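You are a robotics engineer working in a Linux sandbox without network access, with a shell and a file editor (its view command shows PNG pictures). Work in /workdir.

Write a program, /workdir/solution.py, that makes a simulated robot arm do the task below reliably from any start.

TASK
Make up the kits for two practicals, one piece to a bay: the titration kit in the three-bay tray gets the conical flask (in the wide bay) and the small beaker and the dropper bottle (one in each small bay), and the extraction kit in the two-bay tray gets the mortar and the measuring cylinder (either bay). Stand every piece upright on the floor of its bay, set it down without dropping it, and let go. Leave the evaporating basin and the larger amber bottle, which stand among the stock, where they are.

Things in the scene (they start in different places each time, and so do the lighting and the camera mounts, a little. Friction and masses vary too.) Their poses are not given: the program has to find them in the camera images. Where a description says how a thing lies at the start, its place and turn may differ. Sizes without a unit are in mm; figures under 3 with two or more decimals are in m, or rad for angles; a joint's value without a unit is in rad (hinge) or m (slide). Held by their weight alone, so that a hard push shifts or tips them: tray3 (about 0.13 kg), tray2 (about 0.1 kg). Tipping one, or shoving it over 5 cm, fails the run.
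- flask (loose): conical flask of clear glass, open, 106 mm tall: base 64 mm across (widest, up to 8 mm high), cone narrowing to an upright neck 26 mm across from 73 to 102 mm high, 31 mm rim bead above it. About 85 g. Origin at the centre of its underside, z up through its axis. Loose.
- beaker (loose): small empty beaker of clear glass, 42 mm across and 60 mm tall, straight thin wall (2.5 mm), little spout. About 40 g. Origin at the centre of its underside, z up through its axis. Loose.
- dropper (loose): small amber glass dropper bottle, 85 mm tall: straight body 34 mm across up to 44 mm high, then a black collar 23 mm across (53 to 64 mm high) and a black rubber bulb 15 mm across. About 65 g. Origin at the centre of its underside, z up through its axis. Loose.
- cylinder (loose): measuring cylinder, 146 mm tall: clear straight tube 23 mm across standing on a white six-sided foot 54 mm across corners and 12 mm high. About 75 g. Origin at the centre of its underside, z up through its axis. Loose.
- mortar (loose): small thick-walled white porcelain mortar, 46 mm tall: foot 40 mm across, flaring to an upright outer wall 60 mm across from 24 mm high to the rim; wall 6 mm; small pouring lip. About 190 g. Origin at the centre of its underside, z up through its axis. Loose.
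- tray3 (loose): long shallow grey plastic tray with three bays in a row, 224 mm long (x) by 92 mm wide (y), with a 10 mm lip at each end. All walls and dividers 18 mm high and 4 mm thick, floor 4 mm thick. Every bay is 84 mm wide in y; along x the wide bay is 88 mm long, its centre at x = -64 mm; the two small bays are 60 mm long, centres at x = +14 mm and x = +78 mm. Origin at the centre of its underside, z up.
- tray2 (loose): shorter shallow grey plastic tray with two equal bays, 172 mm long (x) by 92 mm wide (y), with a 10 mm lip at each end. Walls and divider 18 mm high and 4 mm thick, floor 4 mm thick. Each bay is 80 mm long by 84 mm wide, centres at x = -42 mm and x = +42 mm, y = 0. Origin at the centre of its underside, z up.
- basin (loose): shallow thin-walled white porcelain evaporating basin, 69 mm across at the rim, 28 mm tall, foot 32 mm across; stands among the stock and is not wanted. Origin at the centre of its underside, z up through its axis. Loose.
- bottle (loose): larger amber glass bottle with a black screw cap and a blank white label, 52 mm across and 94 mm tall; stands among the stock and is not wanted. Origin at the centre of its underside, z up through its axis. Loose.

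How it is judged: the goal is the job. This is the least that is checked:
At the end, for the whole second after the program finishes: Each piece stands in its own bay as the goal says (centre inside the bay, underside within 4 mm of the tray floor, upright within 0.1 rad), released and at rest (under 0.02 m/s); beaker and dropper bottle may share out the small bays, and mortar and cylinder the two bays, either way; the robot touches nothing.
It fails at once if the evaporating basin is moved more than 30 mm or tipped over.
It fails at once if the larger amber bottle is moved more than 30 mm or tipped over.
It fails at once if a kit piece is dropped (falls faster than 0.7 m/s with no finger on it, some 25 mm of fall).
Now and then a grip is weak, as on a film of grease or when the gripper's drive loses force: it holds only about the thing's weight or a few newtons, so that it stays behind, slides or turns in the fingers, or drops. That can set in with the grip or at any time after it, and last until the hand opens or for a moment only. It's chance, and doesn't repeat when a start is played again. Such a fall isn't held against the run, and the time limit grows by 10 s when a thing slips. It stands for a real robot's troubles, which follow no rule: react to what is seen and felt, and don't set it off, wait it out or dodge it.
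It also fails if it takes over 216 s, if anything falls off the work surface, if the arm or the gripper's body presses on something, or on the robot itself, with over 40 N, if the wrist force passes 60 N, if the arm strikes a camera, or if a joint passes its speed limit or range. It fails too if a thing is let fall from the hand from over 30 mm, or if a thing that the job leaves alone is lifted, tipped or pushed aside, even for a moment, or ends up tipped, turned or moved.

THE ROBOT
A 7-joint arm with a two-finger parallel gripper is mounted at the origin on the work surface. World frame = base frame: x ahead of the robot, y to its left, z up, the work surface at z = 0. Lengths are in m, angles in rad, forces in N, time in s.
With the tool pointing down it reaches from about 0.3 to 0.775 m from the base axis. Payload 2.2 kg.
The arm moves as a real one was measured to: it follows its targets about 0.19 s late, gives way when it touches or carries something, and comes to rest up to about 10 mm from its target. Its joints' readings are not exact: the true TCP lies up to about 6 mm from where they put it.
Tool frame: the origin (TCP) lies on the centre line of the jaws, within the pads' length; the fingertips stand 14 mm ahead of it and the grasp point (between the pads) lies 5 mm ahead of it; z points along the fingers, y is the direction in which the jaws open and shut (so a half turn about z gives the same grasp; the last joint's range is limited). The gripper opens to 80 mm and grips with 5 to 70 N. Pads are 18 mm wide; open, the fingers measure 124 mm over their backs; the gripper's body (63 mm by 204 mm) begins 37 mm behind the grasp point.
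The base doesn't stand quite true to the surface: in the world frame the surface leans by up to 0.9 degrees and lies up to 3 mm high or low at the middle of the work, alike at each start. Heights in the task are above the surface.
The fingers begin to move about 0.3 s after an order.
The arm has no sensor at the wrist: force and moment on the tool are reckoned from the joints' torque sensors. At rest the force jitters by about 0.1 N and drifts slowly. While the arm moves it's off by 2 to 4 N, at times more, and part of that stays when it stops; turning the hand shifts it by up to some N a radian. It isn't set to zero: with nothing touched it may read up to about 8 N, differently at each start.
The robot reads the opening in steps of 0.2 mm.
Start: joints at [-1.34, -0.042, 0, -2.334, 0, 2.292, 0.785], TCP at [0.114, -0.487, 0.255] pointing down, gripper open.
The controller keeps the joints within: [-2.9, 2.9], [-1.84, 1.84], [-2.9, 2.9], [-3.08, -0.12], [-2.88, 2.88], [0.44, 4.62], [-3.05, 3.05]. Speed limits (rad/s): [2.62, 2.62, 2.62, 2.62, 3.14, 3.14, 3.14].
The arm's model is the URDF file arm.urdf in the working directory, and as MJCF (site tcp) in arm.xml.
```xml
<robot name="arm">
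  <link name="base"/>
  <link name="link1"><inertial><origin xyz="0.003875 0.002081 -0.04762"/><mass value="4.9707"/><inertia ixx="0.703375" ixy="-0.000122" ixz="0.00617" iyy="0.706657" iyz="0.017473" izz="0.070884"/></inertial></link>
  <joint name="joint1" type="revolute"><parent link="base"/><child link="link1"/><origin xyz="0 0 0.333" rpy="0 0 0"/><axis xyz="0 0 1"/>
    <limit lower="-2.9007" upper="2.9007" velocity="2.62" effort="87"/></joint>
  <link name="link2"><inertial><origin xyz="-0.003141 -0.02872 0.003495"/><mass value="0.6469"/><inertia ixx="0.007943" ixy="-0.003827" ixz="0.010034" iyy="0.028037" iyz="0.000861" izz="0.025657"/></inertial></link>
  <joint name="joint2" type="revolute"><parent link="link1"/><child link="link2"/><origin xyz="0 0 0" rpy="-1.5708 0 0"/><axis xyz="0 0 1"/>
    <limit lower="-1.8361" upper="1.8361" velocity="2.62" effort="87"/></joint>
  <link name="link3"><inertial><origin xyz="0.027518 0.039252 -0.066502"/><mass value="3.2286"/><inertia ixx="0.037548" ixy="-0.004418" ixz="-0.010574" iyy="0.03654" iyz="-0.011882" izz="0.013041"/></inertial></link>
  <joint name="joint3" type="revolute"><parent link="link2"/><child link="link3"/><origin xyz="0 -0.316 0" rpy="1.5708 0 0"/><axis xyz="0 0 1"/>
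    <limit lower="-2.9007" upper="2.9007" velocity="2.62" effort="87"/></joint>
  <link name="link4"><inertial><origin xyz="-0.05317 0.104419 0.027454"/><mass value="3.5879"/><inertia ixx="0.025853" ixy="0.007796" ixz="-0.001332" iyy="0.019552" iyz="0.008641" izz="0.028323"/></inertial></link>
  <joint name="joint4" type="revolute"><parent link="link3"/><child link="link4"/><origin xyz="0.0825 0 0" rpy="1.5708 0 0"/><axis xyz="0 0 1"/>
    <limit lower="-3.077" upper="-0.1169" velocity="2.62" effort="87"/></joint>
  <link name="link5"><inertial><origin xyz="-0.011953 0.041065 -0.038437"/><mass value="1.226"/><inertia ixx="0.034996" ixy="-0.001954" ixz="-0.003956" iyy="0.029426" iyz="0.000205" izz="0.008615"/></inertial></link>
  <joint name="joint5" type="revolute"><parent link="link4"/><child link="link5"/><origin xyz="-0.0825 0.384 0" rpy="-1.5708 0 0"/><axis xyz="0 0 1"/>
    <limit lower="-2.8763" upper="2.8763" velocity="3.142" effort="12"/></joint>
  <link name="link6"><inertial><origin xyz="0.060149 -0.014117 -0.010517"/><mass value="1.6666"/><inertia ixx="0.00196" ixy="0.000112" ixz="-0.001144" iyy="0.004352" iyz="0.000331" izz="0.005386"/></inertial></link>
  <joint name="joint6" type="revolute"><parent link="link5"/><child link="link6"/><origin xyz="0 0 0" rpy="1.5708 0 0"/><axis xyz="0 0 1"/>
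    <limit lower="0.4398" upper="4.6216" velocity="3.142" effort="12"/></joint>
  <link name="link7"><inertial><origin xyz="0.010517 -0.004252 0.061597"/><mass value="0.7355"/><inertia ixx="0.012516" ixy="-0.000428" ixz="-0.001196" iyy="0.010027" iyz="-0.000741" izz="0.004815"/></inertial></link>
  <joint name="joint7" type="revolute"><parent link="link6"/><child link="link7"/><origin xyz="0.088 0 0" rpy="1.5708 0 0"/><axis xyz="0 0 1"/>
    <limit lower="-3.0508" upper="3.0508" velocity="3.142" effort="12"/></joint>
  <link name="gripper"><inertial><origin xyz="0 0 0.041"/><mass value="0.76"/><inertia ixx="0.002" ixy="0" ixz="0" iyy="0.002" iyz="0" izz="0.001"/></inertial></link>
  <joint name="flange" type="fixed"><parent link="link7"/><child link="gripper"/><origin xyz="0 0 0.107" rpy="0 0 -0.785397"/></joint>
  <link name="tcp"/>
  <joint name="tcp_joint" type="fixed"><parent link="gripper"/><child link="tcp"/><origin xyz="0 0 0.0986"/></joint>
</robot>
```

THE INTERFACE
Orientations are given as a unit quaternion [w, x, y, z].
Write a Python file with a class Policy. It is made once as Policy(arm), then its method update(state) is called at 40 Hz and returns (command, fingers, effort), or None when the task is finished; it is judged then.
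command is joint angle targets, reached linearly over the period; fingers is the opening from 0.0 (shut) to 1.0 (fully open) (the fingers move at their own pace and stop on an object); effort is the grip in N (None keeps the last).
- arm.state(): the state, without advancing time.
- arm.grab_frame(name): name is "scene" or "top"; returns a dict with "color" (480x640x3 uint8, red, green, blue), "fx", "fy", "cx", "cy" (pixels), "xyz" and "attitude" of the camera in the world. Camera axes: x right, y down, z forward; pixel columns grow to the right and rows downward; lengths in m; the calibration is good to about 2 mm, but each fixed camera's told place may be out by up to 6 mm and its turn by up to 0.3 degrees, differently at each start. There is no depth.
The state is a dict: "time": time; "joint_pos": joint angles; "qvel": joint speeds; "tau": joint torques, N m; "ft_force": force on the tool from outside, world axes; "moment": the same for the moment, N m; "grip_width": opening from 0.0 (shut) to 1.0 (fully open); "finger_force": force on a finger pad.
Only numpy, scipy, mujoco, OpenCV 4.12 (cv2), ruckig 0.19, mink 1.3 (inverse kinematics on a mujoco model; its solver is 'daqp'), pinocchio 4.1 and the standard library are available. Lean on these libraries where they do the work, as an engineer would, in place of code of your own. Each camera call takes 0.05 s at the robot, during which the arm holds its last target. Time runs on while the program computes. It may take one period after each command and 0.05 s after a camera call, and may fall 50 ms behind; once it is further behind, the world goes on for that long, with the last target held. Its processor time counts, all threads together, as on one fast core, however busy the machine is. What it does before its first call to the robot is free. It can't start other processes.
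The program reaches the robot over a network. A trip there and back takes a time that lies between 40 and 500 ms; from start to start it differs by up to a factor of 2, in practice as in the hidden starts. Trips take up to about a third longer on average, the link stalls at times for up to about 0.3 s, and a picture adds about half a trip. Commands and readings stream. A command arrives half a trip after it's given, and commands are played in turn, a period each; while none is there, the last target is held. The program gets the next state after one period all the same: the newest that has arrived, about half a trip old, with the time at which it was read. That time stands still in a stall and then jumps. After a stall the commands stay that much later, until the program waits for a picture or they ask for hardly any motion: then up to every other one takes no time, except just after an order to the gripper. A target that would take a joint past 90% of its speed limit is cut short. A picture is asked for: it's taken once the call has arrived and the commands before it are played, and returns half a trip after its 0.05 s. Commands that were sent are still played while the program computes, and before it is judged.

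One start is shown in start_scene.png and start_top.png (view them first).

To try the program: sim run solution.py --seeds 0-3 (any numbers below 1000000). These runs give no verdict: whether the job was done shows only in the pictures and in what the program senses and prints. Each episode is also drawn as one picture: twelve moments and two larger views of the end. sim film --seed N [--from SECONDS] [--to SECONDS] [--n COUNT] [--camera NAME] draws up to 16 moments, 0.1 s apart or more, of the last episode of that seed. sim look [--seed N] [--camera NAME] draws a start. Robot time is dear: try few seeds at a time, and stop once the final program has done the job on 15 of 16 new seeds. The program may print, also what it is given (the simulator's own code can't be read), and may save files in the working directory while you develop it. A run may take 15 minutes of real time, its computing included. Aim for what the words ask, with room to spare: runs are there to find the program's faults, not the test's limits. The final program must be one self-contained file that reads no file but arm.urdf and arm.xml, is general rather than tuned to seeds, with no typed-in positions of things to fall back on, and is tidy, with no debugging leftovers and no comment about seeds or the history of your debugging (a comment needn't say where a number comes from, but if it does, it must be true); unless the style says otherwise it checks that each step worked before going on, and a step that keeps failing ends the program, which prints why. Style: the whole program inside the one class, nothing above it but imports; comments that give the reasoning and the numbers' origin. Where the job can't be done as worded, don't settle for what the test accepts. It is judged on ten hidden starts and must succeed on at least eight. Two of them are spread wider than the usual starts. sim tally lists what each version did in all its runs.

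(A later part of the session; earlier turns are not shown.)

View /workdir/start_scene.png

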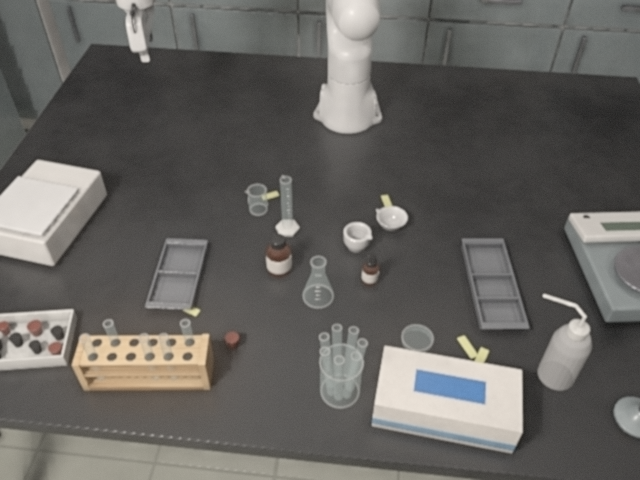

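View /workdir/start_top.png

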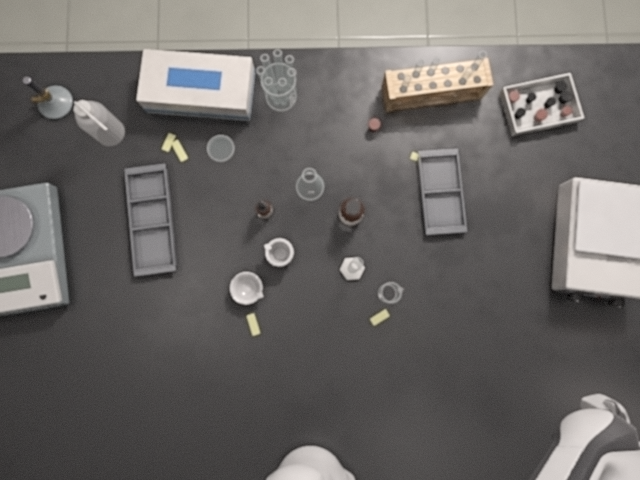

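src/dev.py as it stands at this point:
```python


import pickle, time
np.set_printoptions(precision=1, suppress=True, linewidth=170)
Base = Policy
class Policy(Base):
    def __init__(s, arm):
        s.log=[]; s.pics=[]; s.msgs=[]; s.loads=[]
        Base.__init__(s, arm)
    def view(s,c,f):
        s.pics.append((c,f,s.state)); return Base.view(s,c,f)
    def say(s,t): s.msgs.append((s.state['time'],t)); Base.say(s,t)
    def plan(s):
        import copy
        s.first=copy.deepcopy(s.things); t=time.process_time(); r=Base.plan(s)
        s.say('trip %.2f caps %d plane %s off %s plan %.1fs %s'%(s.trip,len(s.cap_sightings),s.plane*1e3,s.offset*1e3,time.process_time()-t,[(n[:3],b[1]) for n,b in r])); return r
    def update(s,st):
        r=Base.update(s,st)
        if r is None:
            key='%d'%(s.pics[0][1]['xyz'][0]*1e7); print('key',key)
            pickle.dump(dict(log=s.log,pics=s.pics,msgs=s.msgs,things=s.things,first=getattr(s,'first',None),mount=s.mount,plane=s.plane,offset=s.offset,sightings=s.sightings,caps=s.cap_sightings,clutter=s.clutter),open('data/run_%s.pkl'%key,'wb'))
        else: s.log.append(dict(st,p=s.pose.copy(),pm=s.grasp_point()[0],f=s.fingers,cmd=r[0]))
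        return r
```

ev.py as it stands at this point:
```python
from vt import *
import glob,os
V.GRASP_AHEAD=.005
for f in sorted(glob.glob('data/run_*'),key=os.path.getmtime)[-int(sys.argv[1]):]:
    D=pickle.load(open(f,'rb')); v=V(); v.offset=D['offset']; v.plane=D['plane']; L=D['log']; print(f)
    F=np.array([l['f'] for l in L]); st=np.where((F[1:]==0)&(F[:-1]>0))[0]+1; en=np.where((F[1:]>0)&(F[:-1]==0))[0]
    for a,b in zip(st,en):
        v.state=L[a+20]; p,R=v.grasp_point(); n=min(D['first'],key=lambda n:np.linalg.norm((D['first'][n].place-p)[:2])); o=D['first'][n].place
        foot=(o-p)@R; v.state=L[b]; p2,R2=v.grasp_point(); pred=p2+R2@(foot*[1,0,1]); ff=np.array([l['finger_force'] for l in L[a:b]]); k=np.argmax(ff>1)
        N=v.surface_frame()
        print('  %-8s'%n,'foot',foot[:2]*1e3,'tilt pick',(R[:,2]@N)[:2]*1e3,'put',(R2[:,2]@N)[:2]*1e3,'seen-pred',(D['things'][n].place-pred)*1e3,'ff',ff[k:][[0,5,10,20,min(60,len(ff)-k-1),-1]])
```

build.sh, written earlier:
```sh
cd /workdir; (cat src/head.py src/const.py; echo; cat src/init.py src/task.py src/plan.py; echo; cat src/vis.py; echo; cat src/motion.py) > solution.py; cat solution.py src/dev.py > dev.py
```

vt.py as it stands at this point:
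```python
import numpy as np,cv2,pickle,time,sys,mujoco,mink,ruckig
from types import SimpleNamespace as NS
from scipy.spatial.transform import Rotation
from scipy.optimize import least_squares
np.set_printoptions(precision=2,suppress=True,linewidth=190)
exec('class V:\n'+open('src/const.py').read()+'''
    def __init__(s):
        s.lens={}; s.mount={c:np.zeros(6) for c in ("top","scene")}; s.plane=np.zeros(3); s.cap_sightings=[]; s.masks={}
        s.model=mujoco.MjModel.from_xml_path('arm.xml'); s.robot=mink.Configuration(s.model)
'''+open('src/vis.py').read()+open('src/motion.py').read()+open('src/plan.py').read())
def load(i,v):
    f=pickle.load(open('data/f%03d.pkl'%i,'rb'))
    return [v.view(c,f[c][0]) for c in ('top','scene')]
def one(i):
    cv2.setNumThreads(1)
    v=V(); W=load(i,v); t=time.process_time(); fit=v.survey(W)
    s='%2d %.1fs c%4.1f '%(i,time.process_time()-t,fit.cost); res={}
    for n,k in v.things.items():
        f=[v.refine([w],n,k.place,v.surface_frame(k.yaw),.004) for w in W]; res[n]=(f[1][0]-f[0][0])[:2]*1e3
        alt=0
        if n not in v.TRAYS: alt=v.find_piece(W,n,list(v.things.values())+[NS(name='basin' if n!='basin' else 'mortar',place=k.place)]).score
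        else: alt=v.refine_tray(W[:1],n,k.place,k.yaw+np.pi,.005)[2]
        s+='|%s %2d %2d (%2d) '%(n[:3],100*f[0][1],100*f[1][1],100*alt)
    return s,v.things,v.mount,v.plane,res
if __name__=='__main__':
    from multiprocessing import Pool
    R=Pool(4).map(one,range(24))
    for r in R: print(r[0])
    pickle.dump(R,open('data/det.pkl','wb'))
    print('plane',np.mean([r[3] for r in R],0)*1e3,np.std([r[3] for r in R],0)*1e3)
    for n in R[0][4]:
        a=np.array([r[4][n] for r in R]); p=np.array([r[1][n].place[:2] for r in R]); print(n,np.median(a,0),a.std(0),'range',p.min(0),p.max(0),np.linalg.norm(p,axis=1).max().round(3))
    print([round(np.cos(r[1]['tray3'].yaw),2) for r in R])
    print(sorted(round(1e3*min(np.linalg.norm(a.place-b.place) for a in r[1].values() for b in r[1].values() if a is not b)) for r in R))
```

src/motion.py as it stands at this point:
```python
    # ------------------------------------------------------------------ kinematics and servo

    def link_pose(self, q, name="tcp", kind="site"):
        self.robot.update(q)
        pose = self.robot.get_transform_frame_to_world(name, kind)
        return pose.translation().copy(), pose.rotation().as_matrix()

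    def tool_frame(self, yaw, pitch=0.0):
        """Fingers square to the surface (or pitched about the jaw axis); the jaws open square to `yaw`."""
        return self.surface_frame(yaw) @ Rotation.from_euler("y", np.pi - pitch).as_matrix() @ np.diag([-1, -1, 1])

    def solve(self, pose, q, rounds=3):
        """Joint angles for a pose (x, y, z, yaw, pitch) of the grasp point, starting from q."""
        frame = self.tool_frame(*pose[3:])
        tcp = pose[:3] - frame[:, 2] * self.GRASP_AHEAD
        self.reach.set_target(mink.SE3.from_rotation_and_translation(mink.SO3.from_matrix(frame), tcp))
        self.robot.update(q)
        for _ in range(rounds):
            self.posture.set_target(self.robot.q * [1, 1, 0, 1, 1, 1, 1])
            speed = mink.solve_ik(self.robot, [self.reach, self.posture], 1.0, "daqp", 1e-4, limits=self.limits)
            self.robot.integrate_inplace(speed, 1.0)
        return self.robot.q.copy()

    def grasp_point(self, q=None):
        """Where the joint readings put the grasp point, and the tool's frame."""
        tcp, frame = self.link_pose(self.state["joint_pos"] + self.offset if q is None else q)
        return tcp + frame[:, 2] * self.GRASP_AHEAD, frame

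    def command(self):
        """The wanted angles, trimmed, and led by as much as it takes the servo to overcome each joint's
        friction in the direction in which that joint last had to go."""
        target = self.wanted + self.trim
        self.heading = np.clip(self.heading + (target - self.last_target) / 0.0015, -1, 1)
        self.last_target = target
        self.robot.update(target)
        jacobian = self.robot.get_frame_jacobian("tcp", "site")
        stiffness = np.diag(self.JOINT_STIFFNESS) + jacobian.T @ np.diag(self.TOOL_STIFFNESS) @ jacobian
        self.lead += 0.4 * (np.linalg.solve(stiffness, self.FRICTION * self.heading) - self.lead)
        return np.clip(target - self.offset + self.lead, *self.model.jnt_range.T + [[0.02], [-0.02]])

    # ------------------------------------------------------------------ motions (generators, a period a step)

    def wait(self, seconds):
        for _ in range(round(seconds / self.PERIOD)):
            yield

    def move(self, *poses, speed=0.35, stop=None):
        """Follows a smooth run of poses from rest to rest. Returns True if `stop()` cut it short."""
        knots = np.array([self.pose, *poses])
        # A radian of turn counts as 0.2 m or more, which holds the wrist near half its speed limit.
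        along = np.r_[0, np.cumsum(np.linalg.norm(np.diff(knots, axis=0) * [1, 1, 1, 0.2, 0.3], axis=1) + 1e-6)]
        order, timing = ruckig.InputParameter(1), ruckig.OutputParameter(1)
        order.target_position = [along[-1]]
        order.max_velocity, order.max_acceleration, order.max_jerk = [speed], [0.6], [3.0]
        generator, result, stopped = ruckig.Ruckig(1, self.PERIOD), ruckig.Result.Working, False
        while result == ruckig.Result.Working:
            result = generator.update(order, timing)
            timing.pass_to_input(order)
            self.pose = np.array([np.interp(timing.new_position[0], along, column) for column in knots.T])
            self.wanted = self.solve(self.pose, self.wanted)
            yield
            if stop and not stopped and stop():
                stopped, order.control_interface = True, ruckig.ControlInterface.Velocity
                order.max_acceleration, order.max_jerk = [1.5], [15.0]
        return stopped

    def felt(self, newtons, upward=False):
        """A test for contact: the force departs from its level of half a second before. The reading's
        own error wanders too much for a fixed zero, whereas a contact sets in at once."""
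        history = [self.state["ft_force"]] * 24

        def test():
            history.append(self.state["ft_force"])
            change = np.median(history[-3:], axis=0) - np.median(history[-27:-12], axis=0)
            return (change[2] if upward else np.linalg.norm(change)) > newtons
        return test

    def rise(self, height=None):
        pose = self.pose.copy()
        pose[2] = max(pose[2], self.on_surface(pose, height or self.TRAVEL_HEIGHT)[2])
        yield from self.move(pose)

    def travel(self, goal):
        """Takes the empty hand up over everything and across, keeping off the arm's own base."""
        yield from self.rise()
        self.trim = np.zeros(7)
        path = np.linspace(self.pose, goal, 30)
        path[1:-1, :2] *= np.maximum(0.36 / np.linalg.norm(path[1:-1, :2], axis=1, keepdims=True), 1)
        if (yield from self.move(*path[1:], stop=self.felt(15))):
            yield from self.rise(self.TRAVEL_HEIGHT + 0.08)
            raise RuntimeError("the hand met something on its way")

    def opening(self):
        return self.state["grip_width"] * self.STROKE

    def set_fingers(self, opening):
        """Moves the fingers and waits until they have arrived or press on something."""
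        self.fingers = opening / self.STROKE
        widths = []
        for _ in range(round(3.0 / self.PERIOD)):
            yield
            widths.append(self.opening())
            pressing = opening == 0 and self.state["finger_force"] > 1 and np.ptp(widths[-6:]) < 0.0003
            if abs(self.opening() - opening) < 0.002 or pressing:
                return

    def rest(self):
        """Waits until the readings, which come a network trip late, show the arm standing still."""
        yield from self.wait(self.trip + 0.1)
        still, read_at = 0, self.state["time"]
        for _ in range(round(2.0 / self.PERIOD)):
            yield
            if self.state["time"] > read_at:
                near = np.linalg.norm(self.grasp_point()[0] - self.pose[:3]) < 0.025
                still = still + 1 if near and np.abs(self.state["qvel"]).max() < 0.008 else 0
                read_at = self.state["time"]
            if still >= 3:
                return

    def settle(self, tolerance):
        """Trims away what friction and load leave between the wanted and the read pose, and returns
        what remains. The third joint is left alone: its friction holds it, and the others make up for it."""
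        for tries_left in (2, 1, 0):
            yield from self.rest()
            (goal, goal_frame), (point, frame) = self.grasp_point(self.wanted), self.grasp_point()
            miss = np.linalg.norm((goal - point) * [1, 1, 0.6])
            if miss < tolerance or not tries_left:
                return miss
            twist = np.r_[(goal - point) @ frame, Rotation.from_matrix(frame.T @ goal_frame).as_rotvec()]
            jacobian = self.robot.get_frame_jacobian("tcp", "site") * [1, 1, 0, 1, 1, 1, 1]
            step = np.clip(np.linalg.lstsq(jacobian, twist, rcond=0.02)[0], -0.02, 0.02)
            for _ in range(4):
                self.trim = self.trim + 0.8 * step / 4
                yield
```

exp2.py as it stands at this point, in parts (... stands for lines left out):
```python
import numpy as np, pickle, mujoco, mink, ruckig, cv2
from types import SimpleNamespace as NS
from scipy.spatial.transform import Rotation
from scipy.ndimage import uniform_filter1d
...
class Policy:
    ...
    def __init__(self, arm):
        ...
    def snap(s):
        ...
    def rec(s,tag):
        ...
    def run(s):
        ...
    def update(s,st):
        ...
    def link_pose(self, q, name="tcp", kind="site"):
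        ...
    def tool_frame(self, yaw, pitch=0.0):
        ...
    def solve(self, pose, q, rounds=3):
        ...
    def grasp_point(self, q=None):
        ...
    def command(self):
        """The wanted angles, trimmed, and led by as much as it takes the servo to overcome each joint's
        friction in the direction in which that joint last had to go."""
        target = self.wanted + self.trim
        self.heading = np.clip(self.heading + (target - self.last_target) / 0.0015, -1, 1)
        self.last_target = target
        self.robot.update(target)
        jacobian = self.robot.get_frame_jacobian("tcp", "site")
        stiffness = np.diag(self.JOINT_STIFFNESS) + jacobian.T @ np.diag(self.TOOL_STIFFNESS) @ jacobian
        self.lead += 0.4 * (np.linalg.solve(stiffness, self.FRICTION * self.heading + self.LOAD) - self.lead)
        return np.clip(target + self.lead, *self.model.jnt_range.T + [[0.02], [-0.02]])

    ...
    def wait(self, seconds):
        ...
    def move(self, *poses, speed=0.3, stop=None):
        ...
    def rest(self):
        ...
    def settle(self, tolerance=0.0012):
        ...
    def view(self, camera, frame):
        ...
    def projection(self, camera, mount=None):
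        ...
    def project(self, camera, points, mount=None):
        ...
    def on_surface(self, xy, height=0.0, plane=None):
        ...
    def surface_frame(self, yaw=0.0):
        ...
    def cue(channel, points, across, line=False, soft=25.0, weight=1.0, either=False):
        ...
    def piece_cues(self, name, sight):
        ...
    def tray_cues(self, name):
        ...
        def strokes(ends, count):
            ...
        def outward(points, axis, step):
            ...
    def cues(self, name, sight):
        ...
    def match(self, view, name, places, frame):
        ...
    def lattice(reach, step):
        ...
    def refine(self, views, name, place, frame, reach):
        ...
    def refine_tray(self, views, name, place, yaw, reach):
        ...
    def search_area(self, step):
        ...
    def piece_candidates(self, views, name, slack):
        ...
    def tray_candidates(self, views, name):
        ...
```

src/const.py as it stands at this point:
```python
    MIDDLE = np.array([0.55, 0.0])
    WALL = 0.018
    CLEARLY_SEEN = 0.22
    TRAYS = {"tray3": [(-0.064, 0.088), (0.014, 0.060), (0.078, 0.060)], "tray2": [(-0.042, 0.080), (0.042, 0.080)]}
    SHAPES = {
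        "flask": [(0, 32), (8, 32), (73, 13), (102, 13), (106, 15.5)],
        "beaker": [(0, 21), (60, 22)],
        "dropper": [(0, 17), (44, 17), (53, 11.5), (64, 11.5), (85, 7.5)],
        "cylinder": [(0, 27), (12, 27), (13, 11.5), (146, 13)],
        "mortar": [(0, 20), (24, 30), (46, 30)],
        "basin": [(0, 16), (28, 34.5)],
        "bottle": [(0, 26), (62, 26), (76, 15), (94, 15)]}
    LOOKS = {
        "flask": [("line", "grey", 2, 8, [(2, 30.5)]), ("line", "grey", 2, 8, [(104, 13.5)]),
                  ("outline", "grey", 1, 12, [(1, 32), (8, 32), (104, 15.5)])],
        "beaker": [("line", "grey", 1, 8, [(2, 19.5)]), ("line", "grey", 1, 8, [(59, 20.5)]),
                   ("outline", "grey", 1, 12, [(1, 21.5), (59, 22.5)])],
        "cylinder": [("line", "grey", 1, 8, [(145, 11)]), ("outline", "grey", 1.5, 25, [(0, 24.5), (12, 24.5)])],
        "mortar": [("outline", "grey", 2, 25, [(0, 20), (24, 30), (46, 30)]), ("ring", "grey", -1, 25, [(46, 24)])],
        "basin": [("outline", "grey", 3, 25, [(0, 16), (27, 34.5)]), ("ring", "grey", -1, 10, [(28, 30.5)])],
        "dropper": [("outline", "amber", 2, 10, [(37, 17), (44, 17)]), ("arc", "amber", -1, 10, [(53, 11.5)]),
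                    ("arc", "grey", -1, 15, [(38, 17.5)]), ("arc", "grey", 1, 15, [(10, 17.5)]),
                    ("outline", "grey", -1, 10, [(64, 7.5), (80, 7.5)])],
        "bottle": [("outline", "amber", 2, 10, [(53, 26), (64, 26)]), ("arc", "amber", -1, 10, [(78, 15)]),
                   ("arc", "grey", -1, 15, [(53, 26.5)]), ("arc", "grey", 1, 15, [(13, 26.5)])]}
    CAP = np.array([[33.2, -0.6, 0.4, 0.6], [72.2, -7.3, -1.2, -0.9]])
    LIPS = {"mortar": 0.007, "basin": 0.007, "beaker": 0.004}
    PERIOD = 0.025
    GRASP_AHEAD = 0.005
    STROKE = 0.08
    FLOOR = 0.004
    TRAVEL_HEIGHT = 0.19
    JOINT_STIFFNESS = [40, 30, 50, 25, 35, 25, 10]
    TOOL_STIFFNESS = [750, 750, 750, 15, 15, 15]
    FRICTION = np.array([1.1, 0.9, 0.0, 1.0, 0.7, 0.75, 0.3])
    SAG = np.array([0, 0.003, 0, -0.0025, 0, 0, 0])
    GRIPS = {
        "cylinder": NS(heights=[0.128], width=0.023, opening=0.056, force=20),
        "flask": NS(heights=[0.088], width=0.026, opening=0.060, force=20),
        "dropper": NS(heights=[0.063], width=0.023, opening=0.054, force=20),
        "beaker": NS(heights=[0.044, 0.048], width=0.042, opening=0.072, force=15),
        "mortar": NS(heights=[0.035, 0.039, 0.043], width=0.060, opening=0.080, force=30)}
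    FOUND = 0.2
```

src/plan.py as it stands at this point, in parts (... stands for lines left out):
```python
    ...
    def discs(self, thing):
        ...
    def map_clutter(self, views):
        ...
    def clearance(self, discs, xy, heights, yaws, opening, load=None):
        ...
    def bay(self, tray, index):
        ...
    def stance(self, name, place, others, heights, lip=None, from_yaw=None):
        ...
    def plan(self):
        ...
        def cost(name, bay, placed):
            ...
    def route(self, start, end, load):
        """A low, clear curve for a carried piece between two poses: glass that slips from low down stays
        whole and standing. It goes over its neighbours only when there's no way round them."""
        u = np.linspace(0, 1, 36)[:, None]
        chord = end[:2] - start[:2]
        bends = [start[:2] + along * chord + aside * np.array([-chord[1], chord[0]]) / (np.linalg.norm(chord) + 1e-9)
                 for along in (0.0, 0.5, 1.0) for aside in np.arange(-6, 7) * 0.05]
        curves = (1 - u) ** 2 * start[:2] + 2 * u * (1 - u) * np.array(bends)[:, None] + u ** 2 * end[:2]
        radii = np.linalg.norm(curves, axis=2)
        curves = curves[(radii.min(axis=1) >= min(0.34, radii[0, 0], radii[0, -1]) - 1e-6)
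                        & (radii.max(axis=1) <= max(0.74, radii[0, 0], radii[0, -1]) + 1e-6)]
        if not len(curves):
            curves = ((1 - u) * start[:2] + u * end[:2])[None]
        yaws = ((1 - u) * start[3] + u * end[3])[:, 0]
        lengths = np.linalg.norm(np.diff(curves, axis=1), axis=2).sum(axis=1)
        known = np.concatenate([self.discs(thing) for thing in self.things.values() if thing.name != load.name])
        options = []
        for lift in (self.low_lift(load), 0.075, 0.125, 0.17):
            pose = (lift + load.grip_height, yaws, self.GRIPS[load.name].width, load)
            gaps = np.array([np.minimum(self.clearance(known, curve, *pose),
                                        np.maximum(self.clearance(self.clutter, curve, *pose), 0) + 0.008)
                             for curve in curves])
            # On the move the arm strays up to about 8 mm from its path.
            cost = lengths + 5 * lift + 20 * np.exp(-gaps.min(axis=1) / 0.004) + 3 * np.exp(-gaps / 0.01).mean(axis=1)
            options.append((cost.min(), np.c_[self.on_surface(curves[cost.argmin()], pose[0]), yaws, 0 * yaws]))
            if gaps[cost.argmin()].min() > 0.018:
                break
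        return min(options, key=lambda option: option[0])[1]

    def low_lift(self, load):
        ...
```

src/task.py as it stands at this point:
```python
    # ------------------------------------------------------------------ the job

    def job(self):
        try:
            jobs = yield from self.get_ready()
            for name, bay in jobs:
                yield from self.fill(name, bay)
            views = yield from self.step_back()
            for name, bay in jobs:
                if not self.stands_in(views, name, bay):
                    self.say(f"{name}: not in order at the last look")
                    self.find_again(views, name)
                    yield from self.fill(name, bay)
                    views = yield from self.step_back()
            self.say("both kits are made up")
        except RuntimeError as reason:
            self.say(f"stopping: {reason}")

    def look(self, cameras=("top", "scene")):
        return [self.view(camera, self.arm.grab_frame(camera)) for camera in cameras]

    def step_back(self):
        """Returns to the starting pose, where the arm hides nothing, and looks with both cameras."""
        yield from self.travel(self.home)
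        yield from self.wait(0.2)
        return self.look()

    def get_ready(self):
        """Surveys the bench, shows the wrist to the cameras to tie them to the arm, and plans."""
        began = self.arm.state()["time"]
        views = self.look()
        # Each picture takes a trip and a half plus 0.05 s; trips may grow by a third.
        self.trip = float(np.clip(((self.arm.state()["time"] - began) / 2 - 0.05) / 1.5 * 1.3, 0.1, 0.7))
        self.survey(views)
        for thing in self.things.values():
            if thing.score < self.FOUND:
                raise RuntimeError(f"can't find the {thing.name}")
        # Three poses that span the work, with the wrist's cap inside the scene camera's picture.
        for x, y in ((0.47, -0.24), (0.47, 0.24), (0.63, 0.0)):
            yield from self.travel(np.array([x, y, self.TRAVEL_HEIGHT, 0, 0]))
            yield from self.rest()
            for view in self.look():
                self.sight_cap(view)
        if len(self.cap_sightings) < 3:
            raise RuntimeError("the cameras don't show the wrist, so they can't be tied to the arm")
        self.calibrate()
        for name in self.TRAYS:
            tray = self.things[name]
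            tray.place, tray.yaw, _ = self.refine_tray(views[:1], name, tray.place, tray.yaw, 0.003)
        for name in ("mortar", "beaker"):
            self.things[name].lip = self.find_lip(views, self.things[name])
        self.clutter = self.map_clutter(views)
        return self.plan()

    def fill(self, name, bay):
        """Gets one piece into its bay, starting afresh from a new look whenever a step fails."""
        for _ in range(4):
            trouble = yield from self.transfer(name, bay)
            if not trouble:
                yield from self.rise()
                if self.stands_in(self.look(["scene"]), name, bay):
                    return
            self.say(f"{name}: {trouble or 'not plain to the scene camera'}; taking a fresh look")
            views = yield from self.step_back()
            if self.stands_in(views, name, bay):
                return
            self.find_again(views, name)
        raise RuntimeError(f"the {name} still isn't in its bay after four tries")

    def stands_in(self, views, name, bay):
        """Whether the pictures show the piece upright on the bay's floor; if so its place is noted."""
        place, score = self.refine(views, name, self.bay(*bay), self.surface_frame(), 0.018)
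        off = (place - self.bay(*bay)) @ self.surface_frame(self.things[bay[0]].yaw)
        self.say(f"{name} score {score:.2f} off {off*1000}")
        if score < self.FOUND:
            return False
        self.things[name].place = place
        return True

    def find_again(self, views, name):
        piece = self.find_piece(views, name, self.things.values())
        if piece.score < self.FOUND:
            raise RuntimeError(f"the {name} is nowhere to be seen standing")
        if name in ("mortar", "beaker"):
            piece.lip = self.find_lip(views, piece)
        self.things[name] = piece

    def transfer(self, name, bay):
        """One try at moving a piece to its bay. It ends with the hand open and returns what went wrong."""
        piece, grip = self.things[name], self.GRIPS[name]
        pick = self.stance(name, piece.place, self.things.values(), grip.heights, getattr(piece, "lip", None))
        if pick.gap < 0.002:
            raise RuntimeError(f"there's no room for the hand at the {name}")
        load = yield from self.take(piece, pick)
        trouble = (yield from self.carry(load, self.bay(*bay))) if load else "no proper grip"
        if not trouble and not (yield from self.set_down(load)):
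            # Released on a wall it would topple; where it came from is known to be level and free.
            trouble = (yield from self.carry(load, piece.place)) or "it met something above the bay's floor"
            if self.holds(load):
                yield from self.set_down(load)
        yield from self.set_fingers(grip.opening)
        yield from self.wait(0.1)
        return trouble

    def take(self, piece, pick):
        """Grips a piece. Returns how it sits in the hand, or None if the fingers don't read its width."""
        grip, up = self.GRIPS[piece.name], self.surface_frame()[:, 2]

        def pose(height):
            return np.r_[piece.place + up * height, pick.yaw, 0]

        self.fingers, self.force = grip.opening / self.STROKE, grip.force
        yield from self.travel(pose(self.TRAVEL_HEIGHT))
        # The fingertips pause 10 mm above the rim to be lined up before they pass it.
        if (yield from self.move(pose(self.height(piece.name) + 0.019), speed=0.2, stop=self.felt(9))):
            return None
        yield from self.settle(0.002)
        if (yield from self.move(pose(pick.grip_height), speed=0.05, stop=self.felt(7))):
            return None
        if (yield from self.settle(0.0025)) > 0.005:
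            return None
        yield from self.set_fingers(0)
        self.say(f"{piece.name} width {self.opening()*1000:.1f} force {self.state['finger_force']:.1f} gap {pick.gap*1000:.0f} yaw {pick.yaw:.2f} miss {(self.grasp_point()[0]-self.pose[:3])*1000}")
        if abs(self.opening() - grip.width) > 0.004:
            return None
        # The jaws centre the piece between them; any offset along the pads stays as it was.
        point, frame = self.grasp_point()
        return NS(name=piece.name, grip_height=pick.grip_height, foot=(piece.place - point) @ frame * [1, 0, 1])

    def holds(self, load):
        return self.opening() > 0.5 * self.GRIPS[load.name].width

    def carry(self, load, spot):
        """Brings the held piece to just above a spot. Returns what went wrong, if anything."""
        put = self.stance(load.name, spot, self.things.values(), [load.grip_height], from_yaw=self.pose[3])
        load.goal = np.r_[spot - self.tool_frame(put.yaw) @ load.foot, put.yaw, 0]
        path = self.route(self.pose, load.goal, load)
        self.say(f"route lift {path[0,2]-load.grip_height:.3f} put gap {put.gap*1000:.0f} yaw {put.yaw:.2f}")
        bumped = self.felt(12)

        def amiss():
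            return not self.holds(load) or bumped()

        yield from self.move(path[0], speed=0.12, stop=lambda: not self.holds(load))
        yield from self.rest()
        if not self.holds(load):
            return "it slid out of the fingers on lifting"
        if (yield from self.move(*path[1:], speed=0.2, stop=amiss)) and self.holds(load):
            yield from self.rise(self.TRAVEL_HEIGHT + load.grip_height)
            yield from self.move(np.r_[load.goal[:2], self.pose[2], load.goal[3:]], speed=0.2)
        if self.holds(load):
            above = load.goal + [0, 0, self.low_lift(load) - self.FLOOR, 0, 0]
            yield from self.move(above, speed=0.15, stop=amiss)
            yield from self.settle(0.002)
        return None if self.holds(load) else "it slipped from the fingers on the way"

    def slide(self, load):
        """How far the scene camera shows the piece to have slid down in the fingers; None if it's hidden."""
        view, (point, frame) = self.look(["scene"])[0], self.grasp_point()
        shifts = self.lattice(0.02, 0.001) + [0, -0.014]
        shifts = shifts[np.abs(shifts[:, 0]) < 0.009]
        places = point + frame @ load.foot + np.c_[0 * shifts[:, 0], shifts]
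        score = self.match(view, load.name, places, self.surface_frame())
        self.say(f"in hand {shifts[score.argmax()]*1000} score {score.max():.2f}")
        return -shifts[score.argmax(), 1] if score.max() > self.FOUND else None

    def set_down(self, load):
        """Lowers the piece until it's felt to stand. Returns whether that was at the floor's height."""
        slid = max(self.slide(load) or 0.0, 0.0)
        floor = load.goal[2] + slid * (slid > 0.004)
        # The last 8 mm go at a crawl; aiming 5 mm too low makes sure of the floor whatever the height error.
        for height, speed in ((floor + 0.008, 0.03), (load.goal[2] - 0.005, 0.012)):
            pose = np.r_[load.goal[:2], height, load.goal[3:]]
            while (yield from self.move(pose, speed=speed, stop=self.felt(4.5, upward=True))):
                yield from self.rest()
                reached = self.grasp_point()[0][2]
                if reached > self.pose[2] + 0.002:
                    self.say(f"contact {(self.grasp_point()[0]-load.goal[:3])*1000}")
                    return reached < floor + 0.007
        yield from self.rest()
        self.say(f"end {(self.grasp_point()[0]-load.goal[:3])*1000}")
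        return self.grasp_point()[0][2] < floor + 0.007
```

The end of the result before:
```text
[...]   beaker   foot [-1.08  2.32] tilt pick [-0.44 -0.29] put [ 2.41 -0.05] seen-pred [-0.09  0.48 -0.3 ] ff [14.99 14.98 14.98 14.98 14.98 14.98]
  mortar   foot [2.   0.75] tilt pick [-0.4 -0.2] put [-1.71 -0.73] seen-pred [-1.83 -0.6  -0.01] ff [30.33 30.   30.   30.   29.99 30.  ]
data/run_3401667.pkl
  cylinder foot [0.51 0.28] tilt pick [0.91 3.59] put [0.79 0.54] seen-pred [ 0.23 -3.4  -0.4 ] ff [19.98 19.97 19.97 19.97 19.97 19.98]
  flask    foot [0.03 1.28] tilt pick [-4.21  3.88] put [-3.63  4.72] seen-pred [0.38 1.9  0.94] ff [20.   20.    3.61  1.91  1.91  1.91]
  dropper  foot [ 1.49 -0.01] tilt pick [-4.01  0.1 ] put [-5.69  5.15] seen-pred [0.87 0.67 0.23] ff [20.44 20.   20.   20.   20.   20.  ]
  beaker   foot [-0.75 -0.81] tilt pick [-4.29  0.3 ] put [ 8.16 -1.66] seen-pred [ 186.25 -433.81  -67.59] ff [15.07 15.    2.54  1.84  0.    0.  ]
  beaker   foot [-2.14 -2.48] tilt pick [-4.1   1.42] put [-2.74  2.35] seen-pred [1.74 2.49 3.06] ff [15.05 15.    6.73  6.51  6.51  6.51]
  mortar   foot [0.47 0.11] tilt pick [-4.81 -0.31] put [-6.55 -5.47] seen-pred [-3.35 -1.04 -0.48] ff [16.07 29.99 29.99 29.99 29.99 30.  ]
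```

```bash
cd /workdir; python - <<'E'
s=open('src/motion.py').read()
s=s.replace("self.FRICTION * self.heading)","self.FRICTION * self.heading + self.LOAD)")
s=s.replace('''            for _ in range(4):
                self.trim = self.trim + 0.8 * step / 4
''','''            # Spread over half a second, about one swing of the outstretched arm, so that it doesn't ring.
            for _ in range(20):
                self.trim = self.trim + 0.8 * step / 20
''').replace("for tries_left in (2, 1, 0)","for tries_left in (2, 1, 0)")
open('src/motion.py','w').write(s)
s=open('src/const.py').read()
s=s.replace("FRICTION = np.array([1.1, 0.9, 0.0, 1.0, 0.7, 0.75, 0.3])","FRICTION = np.array([0.8, 0.7, 0.0, 0.85, 0.7, 0.72, 0.33])\n    LOAD = np.array([0.0, 0.4, 0.0, -0.8, 0.0, -0.05, 0.0])")
open('src/const.py','w').write(s)
s=open('src/plan.py').read()
s=s.replace("lengths + 5 * lift + 20 * np.exp(-gaps.min(axis=1) / 0.004) + 3 * np.exp(-gaps / 0.01).mean(axis=1)","lengths + 12 * lift + 20 * np.exp(-gaps.min(axis=1) / 0.004) + 2 * np.exp(-gaps / 0.01).mean(axis=1)")
open('src/plan.py','w').write(s)

s=open('src/task.py').read()
a=s.index("    def transfer(")
s=s[:a]+'''    def transfer(self, name, bay):
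        """One try at moving a piece to its bay. It ends with the hand open and returns what went wrong."""
        piece, grip = self.things[name], self.GRIPS[name]
        pick = self.stance(name, piece.place, self.things.values(), grip.heights, getattr(piece, "lip", None))
        if pick.gap < 0.002:
            raise RuntimeError(f"there's no room for the hand at the {name}")
        if not (yield from self.approach(piece, pick)):
            return "the hand met something on its way down"
        for _ in range(4):
            load = yield from self.take(piece, pick.grip_height)
            outcome = (yield from self.carry(load, self.bay(*bay))) if load else "the fingers don't read its width"
            if outcome in ("arrived", "weak") and not (yield from self.set_down(load)):
                # Released on a wall it would topple; where it came from is known to be level and free.
                outcome = "it met something above the floor"
                if (yield from self.carry(load, piece.place)) != "lost":
                    yield from self.set_down(load)
            yield from self.set_fingers(grip.opening)
            if outcome != "weak":
                return None if outcome == "arrived" else outcome
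            self.say(f"{name}: the grip went weak, so it was put down to be gripped anew")
            piece.place = self.on_surface(load.goal[:3] + self.tool_frame(load.goal[3]) @ load.foot)
            yield from self.move(np.r_[piece.place + self.surface_frame()[:, 2] * pick.grip_height, load.goal[3:]])
        return "the grip keeps going weak"

    def approach(self, piece, pick):
        """Brings the open hand down round a piece. Returns whether it got there without touching."""
        grip, up = self.GRIPS[piece.name], self.surface_frame()[:, 2]

        def pose(height):
            return np.r_[piece.place + up * height, pick.yaw, 0]

        self.fingers, self.force = grip.opening / self.STROKE, grip.force
        yield from self.travel(pose(self.TRAVEL_HEIGHT))
        # The fingertips pause 10 mm above the rim to be lined up before they pass it.
        if (yield from self.move(pose(self.height(piece.name) + 0.019), speed=0.2, stop=self.felt(9))):
            return False
        yield from self.settle(0.0025)
        return not (yield from self.move(pose(pick.grip_height), speed=0.05, stop=self.felt(7)))

    def take(self, piece, grip_height):
        """Grips a piece. Returns how it sits in the hand, or None if the fingers don't read its width."""
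        if (yield from self.settle(0.0025)) > 0.005:
            return None
        yield from self.set_fingers(0)
        self.say(f"{piece.name} width {self.opening()*1000:.1f} force {self.state['finger_force']:.1f} yaw {self.pose[3]:.2f} miss {(self.grasp_point()[0]-self.pose[:3])*1000}")
        if abs(self.opening() - self.GRIPS[piece.name].width) > 0.004:
            return None
        # The jaws centre the piece between them; any offset along the pads stays as it was.
        point, frame = self.grasp_point()
        return NS(name=piece.name, grip_height=grip_height, foot=(piece.place - point) @ frame * [1, 0, 1])

    def holds(self, load):
        return self.opening() > 0.5 * self.GRIPS[load.name].width

    def bench_below(self, load):
        """The hand's pose for putting the piece down just where it is, or None if there's no room."""
        spot = self.on_surface(self.pose[:3] + self.tool_frame(self.pose[3]) @ load.foot)
        others = [thing for thing in self.things.values() if thing.name != load.name]
        discs = np.concatenate([self.clutter, *map(self.discs, others)])
        gap = self.clearance(discs, spot[:2], load.grip_height, self.pose[3], self.GRIPS[load.name].opening, load)
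        if gap > 0.008 and self.free_of(spot[None], load.name, others)[0]:
            return np.r_[spot - self.tool_frame(self.pose[3]) @ load.foot, self.pose[3:]]
        return None

    def carry(self, load, spot):
        """Brings the held piece to just above `load.goal`: the spot ("arrived"), or the bench on the way
        if the grip is felt to go weak where there's room to put it down ("weak"). Otherwise it's "lost"."""
        put = self.stance(load.name, spot, self.things.values(), [load.grip_height], from_yaw=self.pose[3])
        start, load.goal = self.pose, np.r_[spot - self.tool_frame(put.yaw) @ load.foot, put.yaw, 0]
        path = self.route(start, load.goal, load)
        self.say(f"route lift {path[0,2]-load.grip_height:.3f} put gap {put.gap*1000:.0f} yaw {put.yaw:.2f}")

        def weak():
            return self.state["finger_force"] < 0.5 * self.force

        def lost():
            return not self.holds(load)

        if not (yield from self.move(path[0], speed=0.12, stop=weak)):
            yield from self.rest()
        if weak() and not lost() and start[2] < path[0, 2] - 0.03:
            load.goal = start
            return "weak"
        bumped = self.felt(12)
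        if not lost() and (yield from self.move(*path[1:], speed=0.2, stop=lambda: weak() or bumped())) and not lost():
            below = self.bench_below(load)
            if below is not None:
                load.goal = below
                return "weak"
            onward = path[np.linalg.norm(path - self.pose, axis=1).argmin() + 1:]
            yield from self.move(*onward[:-1], path[-1], speed=0.15, stop=lost)
        if not lost():
            yield from self.move(load.goal + [0, 0, self.low_lift(load) - self.FLOOR, 0, 0], speed=0.15, stop=lost)
            yield from self.settle(0.002)
        return "lost" if lost() else "arrived"

'''+s[s.index("    def slide("):]
open('src/task.py','w').write(s)
E
cat >> ev.py <<'E'
    P=np.array([l['p'][:3] for l in L]); M=np.array([l['pm'] for l in L]); ct=[]
    for i in range(45,len(L)):
        if F[i]==0 and np.linalg.norm(P[i-20,:2]-P[i-21,:2])>5e-4:
            A=P[i-45:i]; B=P[i-44:i+1]; u=np.clip(((M[i]-A)*(B-A)).sum(1)/(((B-A)**2).sum(1)+1e-12),0,1); e=M[i]-A-u[:,None]*(B-A); e=e[np.linalg.norm(e,axis=1).argmin()]; ct.append((np.hypot(*e[:2]),e[2]))
    ct=np.array(ct)*1e3; print('  cross-track xy',np.percentile(ct[:,0],[50,95,100]),'z',np.percentile(ct[:,1],[0,5,50,95,100]))
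E
sh build.sh; time sim run dev.py --seeds 4-7 | grep -v drawn;  python ev.py 4
```

```text
seed 4: ran (128.02 s, 2.48 s of it while the program computed)
  peaks (forces smoothed over 0.04 s; joint_speed as a share of its limit): {'wrist_N': 3.58, 'joint_speed': 0.39}
  printed:
      14.1 s  trip 0.37 caps 6 plane [  1.1  -3.4 -10.2] off [ 0.1  3.  -0.  -3.8  0.   0.1  0. ] plan 0.2s [('cyl', 0), ('fla', 0), ('dro', 1), ('mor', 1), ('bea', 2)]
      22.0 s  cylinder width 22.4 force 20.0 yaw 0.05 miss [ 1.6 -0.6  0.2]
      22.0 s  route lift 0.076 put gap 50 yaw 0.07
      29.2 s  in hand [ 2. -1.] score 0.57
      32.9 s  end [ 1.5  0.2 -1.5]
      35.0 s  cylinder score 0.58 off [ 4.8  2.2 -0. ]
      44.0 s  flask width 25.4 force 20.0 yaw -0.10 miss [-1.4  0.1  0.4]
      44.0 s  route lift 0.050 put gap 50 yaw -0.09
      51.3 s  in hand [-1. -2.] score 0.52
      55.0 s  end [-1.1 -0.9  1.3]
      57.1 s  flask score 0.47 off [-0.9 -2.7 -0. ]
      67.2 s  dropper width 21.9 force 20.0 yaw 0.07 miss [-1.4  0.1  0.5]
      67.2 s  route lift 0.053 put gap 31 yaw 0.07
      73.9 s  in hand [ 2. -3.] score 0.49
      77.7 s  end [-0.6 -2.1  0.8]
      79.9 s  dropper score 0.49 off [-2.1 -3.  -0. ]
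      86.6 s  mortar width 59.6 force 30.0 yaw 0.66 miss [-1.5 -0.5  2. ]
      86.6 s  route lift 0.041 put gap 12 yaw 0.09
      93.2 s  in hand [ 2. -1.] score 0.31
      96.7 s  end [-2.1  1.7 -1.9]
      98.8 s  mortar score 0.38 off [-0.5  3.4  0. ]
     108.9 s  beaker width 40.9 force 15.0 yaw -0.13 miss [ 0.2 -1.1  0.3]
     108.9 s  route lift 0.045 put gap 21 yaw 0.01
     115.1 s  in hand [-1.  0.] score 0.59
     118.7 s  end [-5.  -2.9  0.2]
     121.0 s  beaker score 0.64 off [-5.1 -4.2 -0. ]
     125.4 s  cylinder score 0.52 off [ 3.6  2.3 -0. ]
     125.4 s  flask score 0.42 off [-0.3 -2.4 -0. ]
     125.4 s  dropper score 0.50 off [-0.6 -3.3 -0. ]
     125.4 s  mortar score 0.52 off [-1.8  3.2  0. ]
     125.4 s  beaker score 0.50 off [-5.1 -3.9  0. ]
     125.4 s  both kits are made up
    key 3314513
seed 5: ran (125.01 s, 2.57 s of it while the program computed)
  peaks (forces smoothed over 0.04 s; joint_speed as a share of its limit): {'wrist_N': 3.15, 'joint_speed': 0.35}
  printed:
      13.7 s  trip 0.37 caps 6 plane [ 0.6 -3.2 -1.7] off [ 0.1  3.3 -0.3 -3.2  0.1 -0.   0. ] plan 0.2s [('fla', 0), ('dro', 1), ('bea', 2), ('mor', 1), ('cyl', 0)]
      23.3 s  flask width 25.4 force 20.0 yaw 0.44 miss [-1.4 -0.9  0.6]
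      23.3 s  route lift 0.075 put gap 50 yaw 0.10
      32.0 s  in hand [1. 1.] score 0.52
      35.7 s  end [-0.3  1.6  1.9]
      37.9 s  flask score 0.48 off [-3.1  0.3  0. ]
      47.4 s  dropper width 21.9 force 20.0 yaw 0.07 miss [-1.2  0.1  0.6]
      47.4 s  route lift 0.052 put gap 33 yaw -0.09
      52.5 s  in hand [-1.  3.] score 0.48
      56.3 s  end [-2.2  0.4  2. ]
      58.4 s  dropper score 0.52 off [-4.6 -1.5 -0. ]
      66.0 s  beaker width 41.8 force 15.0 yaw 0.54 miss [-1.4 -0.   1.4]
      66.0 s  route lift 0.047 put gap 21 yaw -0.14
      72.0 s  in hand [ 0. -2.] score 0.45
      75.6 s  end [-2.4  1.2  3.4]
      77.8 s  beaker score 0.52 off [-4.1 -1.1 -0. ]
      86.1 s  mortar width 59.3 force 30.0 yaw 0.67 miss [-0.8 -1.6  1.1]
      86.1 s  route lift 0.075 put gap 12 yaw 1.46
      94.3 s  in hand [ -8. -24.] score 0.09
      97.8 s  end [-1.  -2.1 -2.1]
      99.9 s  mortar score 0.50 off [ 0.9 -2.6 -0. ]
     106.9 s  cylinder width 22.4 force 19.9 yaw -0.07 miss [-1.2  0.4  0.5]
     106.9 s  route lift 0.049 put gap 50 yaw 0.84
     112.3 s  in hand [1. 1.] score 0.51
     115.9 s  end [-0.2 -2.  -2.2]
     117.9 s  cylinder score 0.58 off [ 3.6 -2.3 -0. ]
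     122.4 s  flask score 0.31 off [-2.5  1.7  0. ]
     122.4 s  dropper score 0.51 off [-3.2 -0.6  0. ]
     122.4 s  beaker score 0.35 off [-3.1  0.   0. ]
     122.4 s  mortar score 0.54 off [-1.9 -2.6 -0. ]
     122.4 s  cylinder score 0.61 off [ 0.9 -2.9  0. ]
     122.4 s  both kits are made up
    key 3406793
seed 6: ran (120.23 s, 2.83 s of it while the program computed)
  peaks (forces smoothed over 0.04 s; joint_speed as a share of its limit): {'wrist_N': 2.39, 'joint_speed': 0.46}
  printed:
      12.4 s  trip 0.20 caps 6 plane [ 1.  -0.3 -3.3] off [ 1.2  3.4  0.5 -2.8 -0.1 -0.2  0. ] plan 0.2s [('cyl', 1), ('fla', 0), ('dro', 1), ('mor', 0), ('bea', 2)]
      19.9 s  cylinder width 22.4 force 19.9 yaw -0.07 miss [ 1.   0.5 -0.2]
      19.9 s  route lift 0.050 put gap 50 yaw -1.09
      20.0 s  in hand [ 0. -1.] score 0.58
      22.5 s  end [ 1.8  0.3 -3.1]
      23.4 s  cylinder: the grip went weak, so it was put down to be gripped anew
      26.4 s  cylinder width 22.4 force 20.0 yaw -0.07 miss [ 0.3  0.7 -0.8]
      26.4 s  route lift 0.050 put gap 50 yaw -1.09
      33.1 s  in hand [-5.  2.] score 0.47
      36.4 s  end [ 0.2 -1.4 -1.8]
      38.3 s  cylinder score 0.68 off [-1.2 -7.4  0. ]
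      47.3 s  flask width 25.4 force 20.0 yaw -0.07 miss [-1.4 -0.   0.3]
      47.3 s  route lift 0.049 put gap 50 yaw -0.08
      52.4 s  in hand [1. 1.] score 0.48
      55.8 s  end [-3.4  3.6  0.5]
      57.8 s  flask score 0.40 off [-5.8  3.8  0. ]
      66.7 s  dropper width 21.9 force 20.0 yaw 0.13 miss [-0.7 -1.7  0.2]
      66.7 s  route lift 0.052 put gap 36 yaw 0.06
      74.2 s  in hand [1. 1.] score 0.51
      77.6 s  end [-4.3  2.8  1.7]
      79.7 s  dropper score 0.47 off [-6.7  3.4  0. ]
      87.1 s  mortar width 59.1 force 30.0 yaw -1.03 miss [-0. -1.  1.]
      87.1 s  route lift 0.042 put gap 12 yaw -0.01
      93.5 s  in hand [-1. -3.] score 0.26
      96.6 s  end [-1.8 -1.5 -0.6]
      98.6 s  mortar score 0.45 off [-0.9 -2.6  0. ]
     105.4 s  beaker width 40.6 force 14.9 yaw -0.23 miss [-1.8  0.5  1.6]
     105.4 s  route lift 0.047 put gap 21 yaw -0.07
     109.5 s  in hand [ 1. -2.] score 0.59
     112.8 s  end [-2.8 -0.3  1.1]
     114.9 s  beaker score 0.55 off [-2.4  0.2 -0. ]
     118.1 s  cylinder score 0.60 off [-2.7 -7.4  0. ]
     118.1 s  flask score 0.35 off [-4.6  3.8 -0. ]
     118.1 s  dropper score 0.49 off [-5.5  4.1  0. ]
     118.1 s  mortar score 0.56 off [-4.9 -2.2 -0. ]
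     118.1 s  beaker score 0.54 off [-1.5 -0.  -0. ]
     118.1 s  both kits are made up
    key 3675522
seed 7: ran (122.07 s, 2.26 s of it while the program computed)
  peaks (forces smoothed over 0.04 s; joint_speed as a share of its limit): {'wrist_N': 2.84, 'joint_speed': 0.36}
  printed:
      13.3 s  trip 0.33 caps 6 plane [ 1.3 -0.2 -6. ] off [ 1.   2.7  0.7 -4.2 -0.1  0.2  0. ] plan 0.2s [('cyl', 0), ('fla', 0), ('dro', 2), ('mor', 1), ('bea', 1)]
      20.2 s  cylinder width 22.4 force 20.0 yaw -0.06 miss [-1.2  0.5  1. ]
      20.2 s  route lift 0.050 put gap 50 yaw -0.03
      23.9 s  in hand [ 2. -2.] score 0.58
      27.6 s  end [-1.7 -0.4  0.3]
      29.5 s  cylinder score 0.66 off [ 0.7 -1.1 -0. ]
      38.4 s  flask width 25.4 force 20.0 yaw 0.07 miss [-1.6 -0.3  0.5]
      38.4 s  route lift 0.077 put gap 50 yaw 0.02
      46.2 s  in hand [-1.  0.] score 0.41
      49.8 s  end [ 0.4  0.1 -0.4]
      51.9 s  flask score 0.48 off [ 1.4 -1.1  0. ]
      61.2 s  dropper width 21.9 force 20.0 yaw 0.06 miss [-1.3 -0.6  0.4]
      61.2 s  route lift 0.052 put gap 40 yaw 0.99
      65.6 s  in hand [ 3. -2.] score 0.43
      69.4 s  end [-1.6 -0.4 -0.2]
      71.5 s  dropper score 0.54 off [-2.2 -0.3 -0. ]
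      79.9 s  mortar width 59.1 force 30.0 yaw 0.10 miss [-0.8 -1.   1. ]
      79.9 s  route lift 0.076 put gap 12 yaw 0.13
      88.4 s  in hand [ 2. -1.] score 0.32
      91.8 s  end [-0.6  0.8  0.2]
      93.9 s  mortar score 0.45 off [ 0.9 -2.9  0. ]
     101.8 s  beaker width 41.5 force 15.0 yaw 0.74 miss [-1.2 -1.1  1.6]
     101.8 s  route lift 0.048 put gap 17 yaw 0.41
     109.3 s  in hand [-1.  1.] score 0.27
     112.9 s  end [-1.5 -1.8 -0.3]
     115.1 s  beaker score 0.38 off [-0.9 -2.9 -0. ]
     119.5 s  cylinder score 0.56 off [ 1.  -1.1 -0. ]
     119.5 s  flask score 0.44 off [ 1.3 -1.4 -0. ]
     119.5 s  dropper score 0.51 off [-2.5 -0.3 -0. ]
     119.5 s  mortar score 0.57 off [ 0.5 -2.2  0. ]
     119.5 s  beaker score 0.40 off [-2.5 -3.   0. ]
     119.5 s  both kits are made up
    key 3280090
4 run
data/run_3314513.pkl
  cylinder foot [-1.5  -0.63] tilt pick [-0.8  -0.01] put [ 2.87 -2.07] seen-pred [1.45 2.76 1.47] ff [19.43 20.   20.   20.   20.   20.  ]
  flask    foot [1.8  0.17] tilt pick [-4.48  2.36] put [-0.31  0.82] seen-pred [ 0.89 -1.52 -1.21] ff [20.05 20.   20.   20.   20.   20.  ]
  dropper  foot [1.8  0.26] tilt pick [-5.7   0.18] put [-3.22 -2.79] seen-pred [ 0.16 -1.   -0.72] ff [20. 20. 20. 20. 20. 20.]
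  mortar   foot [1.56 0.77] tilt pick [-2.37  1.1 ] put [-4.25  3.78] seen-pred [0.17 1.17 1.83] ff [ 1.38 30.   30.   30.   29.99 29.99]
  beaker   foot [-0.28 -1.1 ] tilt pick [-0.39 -0.58] put [-12.82  -7.35] seen-pred [ 0.52 -0.65 -0.21] ff [15. 15. 15. 15. 15. 15.]
  cross-track xy [2.93 8.37 9.46] z [-9.16 -7.97 -4.32  3.66  4.71]
data/run_3675522.pkl
  cylinder foot [-1.42  0.78] tilt pick [3.47 0.64] put [-2.69  1.67] seen-pred [-101.15  534.74    5.11] ff [19.92 19.91  6.55  6.44  6.44  6.44]
  cylinder foot [0.52 0.63] tilt pick [ 4.78 -0.53] put [ 2.93 -3.25] seen-pred [-2.13 -4.7   1.81] ff [20. 20. 20. 20. 20. 20.]
  flask    foot [ 1.84 -0.1 ] tilt pick [-4.96  0.5 ] put [-7.88  5.06] seen-pred [-0.33 -0.12 -0.41] ff [19.99 19.99 19.99 19.99 19.99 19.99]
  dropper  foot [ 1.25 -1.66] tilt pick [-4.74 -1.71] put [-9.08  4.22] seen-pred [-0.55  1.14 -1.73] ff [20.35 20.   20.   20.   20.   20.  ]
  mortar   foot [-0.74 -0.83] tilt pick [-1.52  0.16] put [-5.58 -4.  ] seen-pred [-2.25 -1.66  0.51] ff [30.   30.   30.   30.   29.99 30.  ]
  beaker   foot [2.07 0.05] tilt pick [-3.49  0.98] put [-2.41  3.39] seen-pred [ 1.46  0.15 -1.05] ff [14.98 14.94 14.94 14.94 14.94 14.95]
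  cross-track xy [2.81 5.78 6.16] z [-6.12 -5.47 -0.02  3.18  4.62]
data/run_3280090.pkl
  cylinder foot [0.64 0.46] tilt pick [4.35 0.26] put [ 3.14 -1.1 ] seen-pred [ 0.12  1.4  -0.19] ff [19.97 19.96 19.96 19.96 19.96 19.95]
  flask    foot [ 2.13 -0.14] tilt pick [-6.    0.19] put [-1.93 -2.67] seen-pred [ 1.33 -1.08  0.48] ff [12.13 19.99 19.99 19.99 19.99 19.99]
  dropper  foot [ 1.63 -0.57] tilt pick [-4.76 -1.52] put [-1.03 -3.89] seen-pred [-0.74  0.09  0.23] ff [20.39 20.   20.   20.   20.   20.  ]
  mortar   foot [ 1.05 -1.01] tilt pick [-2.3  -1.38] put [-0.53  1.06] seen-pred [-0.26  1.31 -0.19] ff [30. 30. 30. 30. 30. 30.]
  beaker   foot [1.68 0.19] tilt pick [-1.88  1.99] put [-3.24 -4.42] seen-pred [-0.45 -1.28  0.24] ff [10.49 14.99 14.99 14.99 14.99 14.99]
  cross-track xy [ 3.28  8.72 10.16] z [-11.6  -10.55  -3.59   4.84   6.47]
data/run_3406793.pkl
  flask    foot [ 2.1  -0.17] tilt pick [-5.1 -2.1] put [-0.89  2.6 ] seen-pred [-1.74  0.23 -1.82] ff [19.97 19.98 19.98 19.98 19.97 19.98]
  dropper  foot [1.51 0.19] tilt pick [-4.8  -0.86] put [-2.12  5.03] seen-pred [-0.97 -0.76 -1.96] ff [20.   20.   20.   20.   20.   20.01]
  beaker   foot [1.28 0.72] tilt pick [-1.82 -0.37] put [-2.68  5.14] seen-pred [-0.51 -0.81 -3.41] ff [ 1.25 14.99 14.99 14.99 14.99 15.  ]
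  mortar   foot [ 1.66 -0.64] tilt pick [-2.16 -0.76] put [-3.41 -2.3 ] seen-pred [-1.29  0.08  2.11] ff [29.99 29.99 29.99 29.99 29.98 29.98]
  cylinder foot [0.74 0.39] tilt pick [3.94 0.16] put [3.99 0.4 ] seen-pred [-0.04 -1.02  2.24] ff [19.94 19.94 19.94 19.94 19.94 19.93]
  cross-track xy [3.05 6.18 8.5 ] z [-8.73 -7.05 -0.16  4.4   5.14]

real	2m12.905s
user	0m0.026s
sys	0m0.020s
```

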